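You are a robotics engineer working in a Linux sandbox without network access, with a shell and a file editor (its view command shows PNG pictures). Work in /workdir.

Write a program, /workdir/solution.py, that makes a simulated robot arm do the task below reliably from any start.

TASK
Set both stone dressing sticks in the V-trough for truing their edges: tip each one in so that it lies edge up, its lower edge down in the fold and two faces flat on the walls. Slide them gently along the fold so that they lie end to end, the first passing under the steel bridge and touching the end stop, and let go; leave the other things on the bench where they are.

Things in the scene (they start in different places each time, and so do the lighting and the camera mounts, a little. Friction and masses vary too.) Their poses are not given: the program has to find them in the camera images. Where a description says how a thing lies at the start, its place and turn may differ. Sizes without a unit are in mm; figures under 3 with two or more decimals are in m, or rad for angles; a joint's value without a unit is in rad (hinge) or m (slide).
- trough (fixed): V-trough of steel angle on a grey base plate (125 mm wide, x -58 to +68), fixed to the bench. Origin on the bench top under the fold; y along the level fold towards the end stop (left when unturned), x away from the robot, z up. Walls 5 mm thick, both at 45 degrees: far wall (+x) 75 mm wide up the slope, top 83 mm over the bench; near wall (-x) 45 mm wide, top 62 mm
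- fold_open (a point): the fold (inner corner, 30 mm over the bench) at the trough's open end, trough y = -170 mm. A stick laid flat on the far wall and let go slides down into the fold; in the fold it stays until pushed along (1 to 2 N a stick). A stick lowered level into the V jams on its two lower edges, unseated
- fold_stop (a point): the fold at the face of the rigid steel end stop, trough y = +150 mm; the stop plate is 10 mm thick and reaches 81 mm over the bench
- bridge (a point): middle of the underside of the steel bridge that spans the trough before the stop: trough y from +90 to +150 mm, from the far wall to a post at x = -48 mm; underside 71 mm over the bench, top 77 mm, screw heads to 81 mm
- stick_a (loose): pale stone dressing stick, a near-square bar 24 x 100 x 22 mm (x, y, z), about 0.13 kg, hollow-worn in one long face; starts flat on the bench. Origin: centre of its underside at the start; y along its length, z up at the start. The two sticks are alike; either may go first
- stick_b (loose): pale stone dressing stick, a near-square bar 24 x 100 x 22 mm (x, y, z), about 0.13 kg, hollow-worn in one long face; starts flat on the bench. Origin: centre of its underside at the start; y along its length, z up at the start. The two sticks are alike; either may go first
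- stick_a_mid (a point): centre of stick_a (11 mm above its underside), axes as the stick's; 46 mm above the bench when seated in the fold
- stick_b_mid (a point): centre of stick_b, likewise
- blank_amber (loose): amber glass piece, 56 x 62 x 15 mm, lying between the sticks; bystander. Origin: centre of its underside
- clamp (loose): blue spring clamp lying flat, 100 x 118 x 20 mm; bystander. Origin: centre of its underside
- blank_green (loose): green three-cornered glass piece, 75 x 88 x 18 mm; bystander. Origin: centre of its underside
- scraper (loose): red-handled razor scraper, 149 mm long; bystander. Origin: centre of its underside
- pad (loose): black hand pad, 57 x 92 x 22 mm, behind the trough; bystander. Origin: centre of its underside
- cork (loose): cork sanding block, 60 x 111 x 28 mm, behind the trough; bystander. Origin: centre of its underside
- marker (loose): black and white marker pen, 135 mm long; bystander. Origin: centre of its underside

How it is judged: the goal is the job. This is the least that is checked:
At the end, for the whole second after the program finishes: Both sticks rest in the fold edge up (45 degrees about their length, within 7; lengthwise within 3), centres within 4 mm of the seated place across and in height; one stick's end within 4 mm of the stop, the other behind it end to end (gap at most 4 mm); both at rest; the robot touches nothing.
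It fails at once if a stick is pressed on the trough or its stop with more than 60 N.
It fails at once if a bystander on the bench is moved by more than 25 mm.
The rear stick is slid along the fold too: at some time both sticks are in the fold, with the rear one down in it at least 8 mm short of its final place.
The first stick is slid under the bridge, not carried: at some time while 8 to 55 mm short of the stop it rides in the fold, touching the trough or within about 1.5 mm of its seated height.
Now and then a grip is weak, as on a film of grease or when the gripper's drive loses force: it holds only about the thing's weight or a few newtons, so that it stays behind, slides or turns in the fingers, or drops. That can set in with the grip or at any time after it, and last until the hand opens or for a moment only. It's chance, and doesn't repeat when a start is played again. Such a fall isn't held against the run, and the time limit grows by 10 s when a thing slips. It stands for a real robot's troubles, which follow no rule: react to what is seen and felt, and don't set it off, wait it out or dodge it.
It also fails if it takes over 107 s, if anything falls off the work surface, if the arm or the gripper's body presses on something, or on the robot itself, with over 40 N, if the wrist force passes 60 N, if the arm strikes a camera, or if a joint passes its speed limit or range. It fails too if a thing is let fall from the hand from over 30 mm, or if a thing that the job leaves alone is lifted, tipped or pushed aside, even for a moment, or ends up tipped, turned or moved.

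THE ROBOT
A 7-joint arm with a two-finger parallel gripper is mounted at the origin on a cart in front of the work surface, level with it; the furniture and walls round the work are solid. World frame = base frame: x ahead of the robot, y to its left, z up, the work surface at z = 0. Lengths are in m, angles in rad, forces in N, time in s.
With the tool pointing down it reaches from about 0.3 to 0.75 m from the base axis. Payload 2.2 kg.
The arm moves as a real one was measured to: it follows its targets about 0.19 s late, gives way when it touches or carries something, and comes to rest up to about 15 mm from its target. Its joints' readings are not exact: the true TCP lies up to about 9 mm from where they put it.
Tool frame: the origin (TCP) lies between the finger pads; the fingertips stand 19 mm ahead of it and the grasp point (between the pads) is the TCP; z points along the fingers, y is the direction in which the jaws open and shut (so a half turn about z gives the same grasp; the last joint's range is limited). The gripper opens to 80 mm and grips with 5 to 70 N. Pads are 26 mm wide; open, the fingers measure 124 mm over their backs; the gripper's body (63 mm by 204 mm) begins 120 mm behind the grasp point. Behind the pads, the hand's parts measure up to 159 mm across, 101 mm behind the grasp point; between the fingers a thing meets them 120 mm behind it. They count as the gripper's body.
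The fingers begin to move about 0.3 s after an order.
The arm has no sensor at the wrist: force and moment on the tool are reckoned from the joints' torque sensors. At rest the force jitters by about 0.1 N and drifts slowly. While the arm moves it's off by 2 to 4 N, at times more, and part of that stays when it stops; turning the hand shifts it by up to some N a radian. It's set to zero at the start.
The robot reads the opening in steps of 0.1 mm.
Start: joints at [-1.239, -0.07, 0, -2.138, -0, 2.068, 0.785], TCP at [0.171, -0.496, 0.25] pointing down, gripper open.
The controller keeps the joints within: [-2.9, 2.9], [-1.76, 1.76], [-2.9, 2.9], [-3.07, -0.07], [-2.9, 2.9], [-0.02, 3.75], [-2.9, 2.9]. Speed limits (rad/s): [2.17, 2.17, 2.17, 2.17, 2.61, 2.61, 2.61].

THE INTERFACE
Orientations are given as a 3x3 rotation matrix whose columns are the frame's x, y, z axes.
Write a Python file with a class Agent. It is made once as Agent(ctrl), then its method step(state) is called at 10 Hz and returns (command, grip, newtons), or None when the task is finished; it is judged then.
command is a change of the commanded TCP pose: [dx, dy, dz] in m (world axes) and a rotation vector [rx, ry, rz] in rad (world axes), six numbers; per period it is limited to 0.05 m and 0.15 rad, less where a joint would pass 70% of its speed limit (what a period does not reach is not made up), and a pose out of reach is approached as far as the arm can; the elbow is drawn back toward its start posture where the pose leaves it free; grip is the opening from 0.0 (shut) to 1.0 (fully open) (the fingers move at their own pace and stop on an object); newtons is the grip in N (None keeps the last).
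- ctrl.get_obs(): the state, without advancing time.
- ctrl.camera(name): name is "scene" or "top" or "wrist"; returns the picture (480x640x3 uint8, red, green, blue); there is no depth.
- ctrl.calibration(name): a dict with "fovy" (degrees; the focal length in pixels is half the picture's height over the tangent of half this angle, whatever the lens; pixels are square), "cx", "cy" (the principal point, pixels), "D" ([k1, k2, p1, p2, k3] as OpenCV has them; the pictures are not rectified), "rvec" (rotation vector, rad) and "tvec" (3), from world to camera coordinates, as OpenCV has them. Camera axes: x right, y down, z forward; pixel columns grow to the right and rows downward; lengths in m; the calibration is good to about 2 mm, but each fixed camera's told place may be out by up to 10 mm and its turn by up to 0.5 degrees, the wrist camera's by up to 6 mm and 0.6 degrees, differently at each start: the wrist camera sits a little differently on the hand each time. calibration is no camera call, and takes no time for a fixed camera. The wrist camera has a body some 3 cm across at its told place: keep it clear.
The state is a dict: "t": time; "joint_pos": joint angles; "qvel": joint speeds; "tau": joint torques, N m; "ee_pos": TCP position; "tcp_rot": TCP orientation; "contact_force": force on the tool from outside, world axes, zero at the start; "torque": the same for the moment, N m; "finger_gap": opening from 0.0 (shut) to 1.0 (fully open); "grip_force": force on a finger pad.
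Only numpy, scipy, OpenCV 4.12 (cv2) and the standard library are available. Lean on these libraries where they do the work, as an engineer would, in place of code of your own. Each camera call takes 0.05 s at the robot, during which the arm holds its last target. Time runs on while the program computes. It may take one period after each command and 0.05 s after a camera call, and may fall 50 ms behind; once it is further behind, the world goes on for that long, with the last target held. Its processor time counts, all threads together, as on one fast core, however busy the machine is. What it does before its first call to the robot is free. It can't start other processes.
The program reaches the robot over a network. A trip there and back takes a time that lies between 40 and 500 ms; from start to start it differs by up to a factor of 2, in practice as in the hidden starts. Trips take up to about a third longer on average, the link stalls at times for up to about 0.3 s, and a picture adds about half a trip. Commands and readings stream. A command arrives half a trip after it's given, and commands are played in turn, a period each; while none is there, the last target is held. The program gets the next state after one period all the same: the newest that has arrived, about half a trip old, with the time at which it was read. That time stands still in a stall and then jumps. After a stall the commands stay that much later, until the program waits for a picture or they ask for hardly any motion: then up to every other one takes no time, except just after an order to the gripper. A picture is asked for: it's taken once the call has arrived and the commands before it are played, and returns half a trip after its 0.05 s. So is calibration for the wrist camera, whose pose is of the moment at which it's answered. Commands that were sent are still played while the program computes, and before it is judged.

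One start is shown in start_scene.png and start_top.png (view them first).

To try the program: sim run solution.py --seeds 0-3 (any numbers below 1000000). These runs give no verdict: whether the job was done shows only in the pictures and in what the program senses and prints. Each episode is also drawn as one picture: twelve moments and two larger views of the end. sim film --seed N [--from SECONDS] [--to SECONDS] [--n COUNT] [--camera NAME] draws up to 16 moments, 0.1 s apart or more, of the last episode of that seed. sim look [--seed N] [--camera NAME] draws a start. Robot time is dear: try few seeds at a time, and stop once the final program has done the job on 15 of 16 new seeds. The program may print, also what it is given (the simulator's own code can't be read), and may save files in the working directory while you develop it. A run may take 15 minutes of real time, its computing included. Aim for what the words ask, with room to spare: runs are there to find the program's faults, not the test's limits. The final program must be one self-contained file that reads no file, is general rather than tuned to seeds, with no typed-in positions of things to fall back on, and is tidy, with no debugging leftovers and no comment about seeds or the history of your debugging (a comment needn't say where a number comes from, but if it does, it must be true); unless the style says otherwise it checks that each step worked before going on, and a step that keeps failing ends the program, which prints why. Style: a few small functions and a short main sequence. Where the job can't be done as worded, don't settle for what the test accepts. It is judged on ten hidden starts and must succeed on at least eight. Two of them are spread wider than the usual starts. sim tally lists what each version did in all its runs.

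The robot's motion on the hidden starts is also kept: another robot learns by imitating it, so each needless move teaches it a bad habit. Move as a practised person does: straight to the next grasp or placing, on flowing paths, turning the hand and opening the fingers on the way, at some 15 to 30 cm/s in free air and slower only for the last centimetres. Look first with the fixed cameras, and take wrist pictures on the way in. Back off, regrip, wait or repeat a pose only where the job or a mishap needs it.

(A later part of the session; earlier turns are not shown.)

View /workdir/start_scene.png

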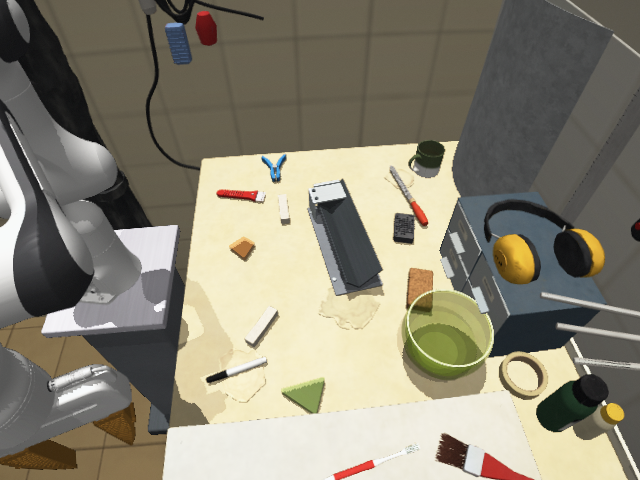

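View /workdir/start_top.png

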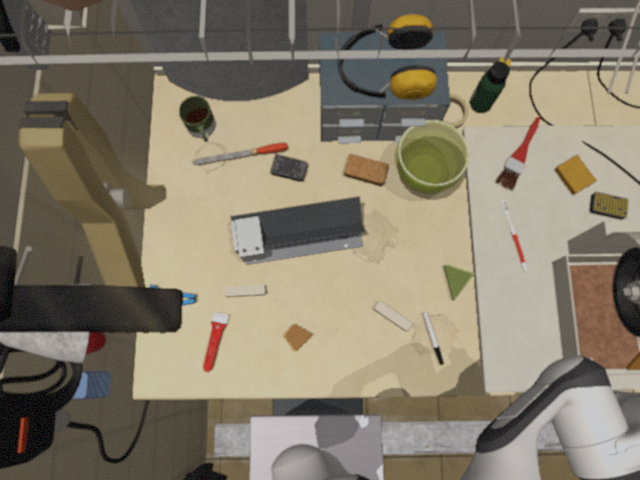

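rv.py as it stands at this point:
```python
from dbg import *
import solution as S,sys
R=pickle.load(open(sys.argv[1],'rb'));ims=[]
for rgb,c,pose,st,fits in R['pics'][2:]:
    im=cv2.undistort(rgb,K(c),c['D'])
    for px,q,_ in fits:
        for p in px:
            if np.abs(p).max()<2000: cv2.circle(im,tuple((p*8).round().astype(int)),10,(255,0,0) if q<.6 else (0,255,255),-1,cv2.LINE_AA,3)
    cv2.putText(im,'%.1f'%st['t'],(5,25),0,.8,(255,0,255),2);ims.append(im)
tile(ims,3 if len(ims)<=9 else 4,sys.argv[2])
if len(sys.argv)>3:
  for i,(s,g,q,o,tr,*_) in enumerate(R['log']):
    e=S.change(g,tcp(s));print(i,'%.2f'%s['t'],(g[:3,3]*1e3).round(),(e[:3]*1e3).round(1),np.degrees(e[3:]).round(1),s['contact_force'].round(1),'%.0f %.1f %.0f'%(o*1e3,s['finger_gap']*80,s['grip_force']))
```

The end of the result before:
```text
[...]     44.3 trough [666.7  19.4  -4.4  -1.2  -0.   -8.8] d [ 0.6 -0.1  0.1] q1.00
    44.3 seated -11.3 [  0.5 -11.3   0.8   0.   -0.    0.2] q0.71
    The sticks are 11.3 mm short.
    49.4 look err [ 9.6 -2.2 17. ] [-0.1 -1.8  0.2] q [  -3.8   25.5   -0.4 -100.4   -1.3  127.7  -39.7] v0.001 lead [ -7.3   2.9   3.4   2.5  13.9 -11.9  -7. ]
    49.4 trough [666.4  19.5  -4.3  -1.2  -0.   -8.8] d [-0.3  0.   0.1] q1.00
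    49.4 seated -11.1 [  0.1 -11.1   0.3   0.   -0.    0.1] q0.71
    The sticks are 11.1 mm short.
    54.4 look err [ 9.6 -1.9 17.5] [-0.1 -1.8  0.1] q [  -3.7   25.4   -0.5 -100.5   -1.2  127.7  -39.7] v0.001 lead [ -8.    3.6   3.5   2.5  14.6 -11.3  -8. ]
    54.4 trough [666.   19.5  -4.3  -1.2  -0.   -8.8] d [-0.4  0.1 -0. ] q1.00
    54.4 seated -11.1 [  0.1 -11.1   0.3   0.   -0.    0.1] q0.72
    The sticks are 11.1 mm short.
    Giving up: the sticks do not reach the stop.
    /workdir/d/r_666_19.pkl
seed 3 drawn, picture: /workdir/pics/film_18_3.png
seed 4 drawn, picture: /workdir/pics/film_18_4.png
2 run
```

```bash
cd /workdir; python3 rv.py d/r_666_19.pkl b.png 1 > l4.txt;  python3 rv.py d/r_614_93.pkl a.png 1 > l3.txt; sed -n '100,135p;290,345p' l4.txt; grep -n ' 0 2[0-9]\.[0-9] ' l3.txt | sed -n '48,75p'
```

View /workdir/b.png

View /workdir/pics/film_18_4.png

```text
99 13.67 [688.  42.  75.] [-13.3   1.7  12.1] [0.5 1.  0.3] [6.4 6.1 1.3] 0 22.7 30
100 13.77 [688.  42.  75.] [-10.7   1.6   8.8] [0.4 1.  0.3] [5.8 4.2 0.3] 0 22.7 30
101 13.82 [688.  42.  75.] [-9.6  1.5  7.6] [0.3 1.  0.3] [7.5 3.5 0.8] 0 22.7 30
102 13.88 [688.  42.  75.] [-8.4  1.6  6.3] [0.3 0.9 0.3] [5.9 4.9 0.9] 35 22.7 30
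103 13.98 [688.  42.  75.] [-6.9  1.8  4.7] [0.3 0.9 0.3] [1.7 5.5 5. ] 35 22.8 30
104 14.11 [688.  42.  75.] [-6.5  2.1  4.9] [0.4 0.7 0.3] [-1.   3.9  7. ] 35 22.8 30
105 14.21 [688.  42.  75.] [-6.1  2.4  5.2] [0.4 0.6 0.2] [-2.6  4.5  7.8] 35 22.8 30
106 14.28 [688.  43.  76.] [-5.2  2.3  4.5] [0.5 0.5 0.2] [-3.   4.7  7.4] 35 22.8 30
107 14.38 [682.  44.  81.] [ 0.2  1.4 -1.2] [0.6 0.5 0.2] [-3.8  5.   8.3] 35 22.8 30
108 14.56 [674.  45.  90.] [  8.1   0.1 -10.1] [0.7 0.5 0.2] [-3.2  5.2  8.6] 35 22.8 30
109 14.63 [667.  46.  99.] [ 15.7  -1.3 -19.3] [0.7 0.5 0.2] [-2.9  5.3  9. ] 35 22.8 30
110 14.71 [660.  48. 109.] [ 22.7  -2.5 -28.9] [0.8 0.5 0.2] [-2.6  5.4  9.1] 35 22.8 30
111 14.81 [654.  49. 118.] [ 28.7  -3.5 -38.3] [0.7 0.5 0.3] [1.5 5.  7.2] 35 23.7 13
112 14.96 [650.  49. 125.] [ 32.5  -4.4 -48.7] [0.5 0.5 0.4] [-0.4  2.9 11.4] 35 33.6 9
113 15.07 [647.  50. 130.] [ 35.1  -4.9 -52.5] [0.4 0.4 0.3] [3.3 3.  5.7] 35 34.8 5
114 15.17 [647.  50. 132.] [ 35.8  -5.3 -53.8] [0.3 0.3 0.2] [6.4 4.2 1.8] 35 34.9 1
115 15.26 [647.  50. 132.] [ 34.5  -7.5 -53.1] [-0.1  0.3  0.1] [ 8.1  4.4 -1. ] 35 35.1 0
116 15.36 [647.  50. 132.] [ 30.4 -10.7 -50.4] [-0.7  0.3  0.1] [6.6 4.4 1.6] 35 35.1 0
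117 15.47 [647.  50. 132.] [ 24.5 -11.6 -43.5] [-0.8  0.1 -0.3] [ 6.8  4.6 -0.1] 35 35.1 0
118 15.57 [644.  45. 128.] [ 20.8  -5.3 -29.3] [-0.9 -0.4  0.1] [6.3 3.8 1.3] 46 35.1 0
119 16.48 [641.  46. 128.] [ 4.2 -1.  -0.2] [ 0.2 -1.  -1.2] [4.9 2.9 1.8] 46 35.1 0
120 16.57 [632.  48. 128.] [13.2 -3.1 -0.6] [ 0.5 -3.2 -3.7] [5.1 3.  1.7] 46 35.1 0
121 16.67 [618.  52. 129.] [27.4 -6.5 -1. ] [ 1.2 -6.5 -7.7] [5.1 3.  1.8] 46 35.1 0
122 16.75 [600.  56. 129.] [ 44.8 -10.6  -1.4] [  2.2 -10.5 -12.8] [5.  3.  1.8] 46 35.1 0
123 16.85 [582.  60. 129.] [ 62.6 -14.8  -1.5] [  3.4 -14.4 -18.1] [5.1 2.9 1.7] 46 35.1 0
124 16.97 [565.  64. 129.] [ 80.2 -19.   -1.5] [  4.7 -18.2 -23.4] [5.1 3.  2.2] 46 35.1 0
125 17.07 [547.  68. 128.] [ 96.8 -23.4  -2. ] [  6.1 -21.7 -28.7] [6.1 5.  3.2] 46 35.1 0
126 17.13 [529.  72. 127.] [113.6 -27.5  -2.3] [  7.5 -25.1 -33.7] [5.6 3.5 3.1] 46 35.2 0
127 17.23 [511.  77. 126.] [128.4 -29.9  -3.9] [  8.7 -27.7 -37.7] [8.2 4.2 2. ] 46 41.9 0
128 17.38 [494.  81. 123.] [135.8 -31.4  -5.7] [  9.2 -28.  -39.4] [9.8 4.3 3. ] 46 45.9 0
129 17.48 [478.  84. 120.] [140.4 -33.   -4.2] [  9.6 -27.8 -40.3] [8.8 5.3 0.9] 46 46.0 0
130 17.57 [464.  88. 116.] [142.6 -33.4   0.5] [ 10.  -27.4 -40.5] [8.  4.3 1.6] 46 46.0 0
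131 17.67 [453.  91. 111.] [137.8 -31.3   7.7] [ 10.1 -25.6 -38.7] [8.7 4.7 0.6] 46 46.0 0
132 17.76 [444.  93. 105.] [129.7 -29.2  15.6] [ 10.  -23.6 -36.6] [9.8 5.2 1.3] 46 46.0 0
133 17.86 [438.  94.  97.] [115.  -25.1  23.4] [  9.2 -20.8 -33. ] [7.7 4.9 2.1] 46 46.0 0
134 17.98 [435.  95.  92.] [ 92.5 -17.6  29.8] [  7.7 -16.7 -26.8] [7.7 6.7 0.3] 46 46.0 0
289 37.09 [658. -34.  58.] [ -6.4 -14.    1.5] [0.2 0.6 1.6] [ 7.9  0.1 -0.4] 0 0.4 2
290 37.19 [658. -34.  58.] [ -6.4 -14.    1.5] [0.1 0.6 1.5] [ 7.7 -0.8 -0.2] 0 0.4 2
291 37.27 [658. -35.  58.] [ -6.2 -12.8   1.5] [0.  0.6 1.5] [ 6.8 -1.4  0.5] 0 0.4 3
292 37.27 [657. -42.  60.] [-5.1 -5.9 -1.1] [0.  0.6 1.5] [ 6.8 -1.4  0.5] 0 0.4 3
293 37.48 [656. -48.  70.] [ -4.    0.7 -10.3] [-0.2  0.6  1.4] [ 6.4 -3.1  0.8] 0 0.4 4
294 37.58 [656. -51.  81.] [ -3.6   3.5 -21.5] [-0.4  0.6  1.4] [ 6.  -3.4  1. ] 0 0.4 4
295 37.69 [655. -52.  92.] [ -3.4   4.4 -32.9] [-0.5  0.6  1.4] [ 6.  -4.3  0.9] 0 0.4 4
296 37.79 [655. -52. 103.] [ -3.4   4.3 -43.5] [-0.6  0.6  1.4] [ 5.9 -4.8  0.4] 0 0.4 4
297 37.89 [656. -51. 111.] [ -3.4   3.8 -51.6] [-0.6  0.6  1.4] [ 5.9 -5.2  0.1] 0 0.4 5
298 37.99 [656. -51. 116.] [ -3.5   3.4 -56.5] [-0.6  0.7  1.3] [ 5.8 -4.8  0.1] 0 0.4 4
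299 38.10 [656. -50. 118.] [ -3.5   2.9 -58.4] [-0.6  0.6  1.3] [ 6.5 -2.  -0.7] 0 0.4 3
300 38.20 [656. -50. 118.] [ -2.5   2.2 -57.5] [-0.7  0.5  1.3] [ 8.9  1.7 -1.8] 0 0.4 0
301 38.30 [656. -50. 118.] [  1.4   0.7 -51.7] [-0.7 -0.1  1.2] [ 8.1  3.6 -0.8] 0 0.4 0
302 38.40 [656. -50. 118.] [  5.5  -2.8 -40.4] [-0.8 -0.8  1. ] [ 9.8  3.5 -2.1] 0 0.4 0
303 38.51 [665. -57. 134.] [  0.   -0.5 -39.9] [-0.   0.3 -0.1] [10.   3.8 -0.9] 0 0.4 0
304 39.39 [663. -58. 127.] [2.2 1.5 8. ] [-0.1 -0.3  0.1] [9.8 4.  0. ] 0 0.4 0
305 39.49 [660. -60. 116.] [ 4.8  3.3 18.8] [-0.3 -0.7  0.3] [ 9.8  4.1 -0.1] 0 0.4 0
306 39.59 [658. -61. 105.] [ 7.2  4.9 29.7] [-0.5 -1.   0.5] [ 9.9  4.  -0.3] 0 0.4 0
307 39.68 [656. -63.  94.] [ 9.1  6.3 40.7] [-0.6 -1.3  0.7] [ 9.8  4.1 -0.2] 0 0.4 0
308 39.78 [655. -64.  84.] [10.5  7.4 50.9] [-0.7 -1.5  0.8] [ 9.8  4.2 -0.2] 0 0.4 0
309 39.90 [654. -64.  76.] [11.3  8.  58.8] [-0.7 -1.6  0.9] [ 9.8  4.2 -0.2] 0 0.4 0
310 40.00 [653. -65.  70.] [11.4  8.4 64.6] [-0.8 -1.6  0.9] [9.6 4.3 0.8] 0 0.4 0
311 40.04 [653. -65.  65.] [11.   8.7 68.9] [-0.8 -1.5  0.9] [9.4 4.5 1.7] 0 0.4 0
312 40.12 [653. -65.  61.] [ 7.4  8.7 67.5] [-0.7 -1.   0.8] [10.4  4.4  1.2] 0 0.4 0
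313 40.19 [653. -65.  58.] [ 3.3  8.1 63. ] [-0.5 -0.3  0.6] [10.2  3.7  1.6] 0 0.4 0
314 40.40 [653. -65.  57.] [-5.2  2.5 38.7] [-0.1  1.   0.3] [9.6 4.1 0.5] 0 0.4 0
315 40.49 [653. -65.  57.] [-7.3  0.5 28.2] [0.1 1.3 0.1] [9.  3.6 0.6] 0 0.4 0
316 40.59 [653. -65.  57.] [-9.  -1.3 18.2] [0.1 1.5 0. ] [10.2  4.3  1.2] 0 0.4 0
317 40.66 [654. -61.  57.] [-10.2  -5.3  13.1] [ 0.2  1.6 -0. ] [10.   4.8  0.6] 0 0.4 0
318 40.73 [654. -56.  57.] [-11.3 -10.2   8.9] [ 0.2  1.6 -0. ] [ 9.8  2.9 -0.3] 0 0.4 0
319 40.83 [655. -52.  57.] [-11.1 -14.4   5.2] [ 0.2  1.5 -0. ] [11.   2.1  1.8] 0 0.4 1
320 40.93 [655. -49.  57.] [-10.3 -18.1   3.7] [ 0.2  1.2 -0.1] [10.4  4.1  2.9] 0 0.4 1
321 41.03 [656. -46.  57.] [ -9.8 -21.3   2.7] [ 0.2  1.1 -0.1] [9.7 3.9 4.1] 0 0.4 1
322 41.20 [656. -43.  57.] [ -9.3 -24.    1.7] [ 0.1  0.9 -0.1] [9.  3.3 3.3] 0 0.4 2
323 41.30 [657. -41.  57.] [ -9.5 -26.3   1.6] [ 0.1  0.9 -0.1] [9.5 3.2 2.9] 0 0.4 2
324 41.40 [657. -39.  57.] [ -9.5 -27.5   1.5] [0.2 0.8 0. ] [9.9 0.9 1.5] 0 0.4 1
325 41.47 [657. -36.  57.] [ -9.2 -27.5   1.4] [0.2 0.7 0.2] [10.1  1.1  1.5] 0 0.4 1
326 41.56 [658. -34.  57.] [ -8.5 -24.3   1.4] [0.2 0.6 0.4] [10.7  1.2  1.9] 0 0.4 1
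327 41.66 [658. -32.  57.] [ -7.7 -18.9   1.6] [0.3 0.5 0.6] [10.6  1.1  2. ] 0 0.4 1
328 41.80 [658. -30.  57.] [ -7.4 -17.2   1.9] [0.1 0.5 0.7] [ 9.8 -2.6  0.5] 0 0.4 3
329 41.91 [658. -29.  57.] [ -7.5 -18.2   2. ] [0.1 0.5 0.6] [ 8.7 -3.6  0.8] 0 0.4 3
330 42.01 [659. -29.  57.] [ -7.5 -18.5   2.1] [0.1 0.5 0.6] [ 7.3 -4.   0.9] 0 0.4 4
331 42.08 [659. -29.  57.] [ -7.4 -18.5   2.1] [0.1 0.5 0.5] [ 6.4 -4.7  1. ] 0 0.4 4
332 42.18 [658. -30.  57.] [ -7.2 -17.4   2.1] [0.1 0.5 0.5] [ 6.1 -5.9  1.5] 0 0.4 5
333 42.31 [657. -36.  58.] [ -6.2 -10.8   0.6] [0.1 0.5 0.4] [ 6.1 -6.9  2.2] 0 0.4 5
334 42.41 [656. -44.  64.] [-5.  -2.9 -5.7] [0.1 0.5 0.4] [ 5.7 -7.7  2.6] 0 0.4 6
335 42.48 [655. -48.  74.] [ -4.3   1.6 -14.9] [0.  0.5 0.3] [ 6.3 -8.5  2.4] 0 0.4 6
336 42.56 [655. -51.  84.] [ -4.    3.7 -24.9] [-0.1  0.5  0.3] [ 6.5 -8.5  2.3] 0 0.4 6
337 42.66 [655. -51.  94.] [ -3.8   4.5 -35.1] [-0.1  0.5  0.3] [ 6.3 -9.2  2.3] 0 0.4 6
338 42.76 [655. -51. 103.] [ -3.8   4.4 -44.6] [-0.2  0.5  0.2] [ 6.9 -8.8  2.2] 0 0.4 6
339 42.86 [655. -51. 111.] [ -3.9   3.9 -51.9] [-0.2  0.5  0.2] [ 7.  -7.6  2.3] 0 0.4 5
340 42.99 [655. -50. 115.] [ -3.9   3.  -56.2] [-0.2  0.5  0.2] [ 7.8 -1.5  1. ] 0 0.4 2
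341 43.09 [655. -50. 117.] [ -2.6   2.1 -56.3] [-0.2  0.3  0.1] [10.1  2.7 -1.1] 0 0.4 1
342 43.12 [655. -50. 117.] [ -1.6   1.6 -55. ] [-0.2  0.1  0.1] [10.   3.  -2.2] 0 0.4 0
343 43.23 [655. -50. 117.] [  1.4  -0.  -47.4] [-0.2 -0.3 -0. ] [ 7.   4.3 -3.5] 0 0.4 0
344 43.38 [655. -50. 117.] [  5.9  -3.7 -28.7] [-0.2 -1.  -0.1] [9.7 4.5 0.3] 0 0.4 0
200:199 24.26 [478. 133.  91.] [ -8.2  10.  -65.5] [-2.   2.3  4.5] [-1.5 -2.9 -0.7] 0 24.6 2
201:200 24.36 [486. 122. 114.] [-15.9  20.7 -88.1] [-4.2  5.1  9.3] [-1.6 -2.8 -0.9] 0 24.6 2
202:201 24.46 [494. 111. 128.] [ -23.6   32.6 -101.8] [-6.6  8.1 14.7] [-1.8 -4.  -2.1] 0 24.6 2
203:202 24.55 [502.  99. 137.] [ -29.1   44.9 -107.8] [-8.8 10.7 20.1] [-1.4 -3.4 -2.8] 0 24.6 2
204:203 24.66 [510.  88. 142.] [ -35.5   55.9 -105.8] [-10.8  13.6  25. ] [-2.2 -2.5 -3.4] 0 24.4 2
256:255 30.96 [474. 140.  26.] [-9.9  0.6 -3.9] [-0.2  0.8  0. ] [-1.8 -3.5  1.1] 0 23.2 25
257:256 31.04 [474. 140.  31.] [-9.9  0.6 -9.5] [-0.2  0.8  0. ] [-2.1 -3.1  1.1] 0 22.6 30
258:257 31.12 [474. 139.  45.] [-10.3   1.1 -22.8] [-0.3  1.   0.3] [-2.  -3.2  1. ] 0 22.6 30
259:258 31.23 [476. 137.  66.] [-11.9   3.4 -43.7] [-0.6  1.6  1.3] [-2.  -3.2  1. ] 0 22.6 30
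260:259 31.37 [480. 131.  91.] [-16.1   9.3 -68.7] [-1.8  3.2  3.9] [-2.  -3.1  0.9] 0 22.6 30
261:260 31.47 [487. 121. 113.] [-23.5  19.7 -91.3] [-3.9  6.   8.6] [-2.  -3.1  1. ] 0 22.6 30
262:261 31.54 [496. 109. 128.] [ -31.5   31.2 -105.5] [-6.3  9.1 13.9] [-2.2 -3.2 -1.4] 0 22.6 30
263:262 31.62 [504.  98. 137.] [ -38.5   42.4 -112.9] [-8.5 11.9 19.2] [-2.  -4.8 -2.8] 0 22.6 30
264:263 31.73 [512.  86. 142.] [ -44.1   52.9 -113.7] [-10.5  14.6  24.3] [-1.2 -4.  -3.3] 0 22.6 30
265:264 31.86 [520.  75. 146.] [ -47.1   60.1 -101. ] [-12.   17.3  28. ] [-1.4 -4.1 -5. ] 0 22.6 30
266:265 31.96 [528.  64. 148.] [-46.5  67.3 -81.7] [-12.7  19.2  31.1] [-1.5 -2.6 -5.1] 0 22.6 30
267:266 31.99 [536.  53. 149.] [-50.2  76.9 -74.4] [-13.5  21.8  35.4] [-2.  -1.8 -3.8] 0 22.6 30
268:267 32.07 [544.  42. 150.] [-49.6  82.5 -55.2] [-13.2  23.4  37.8] [-1.6 -3.  -3.4] 0 22.6 30
269:268 32.23 [553.  31. 149.] [-43.8  73.8 -21.2] [-10.6  22.1  35.5] [-0.8 -4.6 -2. ] 0 22.6 30
270:269 32.37 [562.  22. 148.] [-43.7  64.   -5.7] [-8.2 20.8 32.8] [-2.8 -3.9 -3.1] 0 22.6 30
271:270 32.48 [570.  13. 145.] [-46.7  59.    0.4] [-6.6 20.5 31.1] [-3.1 -3.2 -2.8] 0 22.6 30
272:271 32.57 [578.   6. 140.] [-51.5  55.3   4.1] [-5.4 20.6 29.3] [-2.4 -3.5 -2.6] 0 22.6 30
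273:272 32.62 [585.   2. 135.] [-56.7  52.5   7.9] [-4.8 20.6 27.9] [-3.8 -1.8 -3.5] 0 22.6 30
274:273 32.70 [589.   0. 130.] [-58.6  46.   10.7] [-3.9 19.2 24.5] [-2.  -2.5 -2.1] 0 22.6 30
275:274 32.83 [592.  -0. 126.] [-58.1  40.   11.1] [-2.8 16.5 20. ] [-3.2 -2.  -3.8] 0 22.6 30
276:275 32.96 [593.  -0. 124.] [-54.4  38.3  14.3] [-1.5 14.4 17.2] [-3.1 -2.  -2.5] 0 22.6 30
277:276 33.07 [593.  -0. 124.] [-47.6  35.5  20.2] [-0.9 12.1 15.1] [-3.5 -2.5 -1.8] 0 22.6 30
278:277 33.17 [593.  -0. 124.] [-39.7  32.   23.7] [-0.8  9.7 12.8] [-4.  -3.2 -4.5] 0 22.6 30
```

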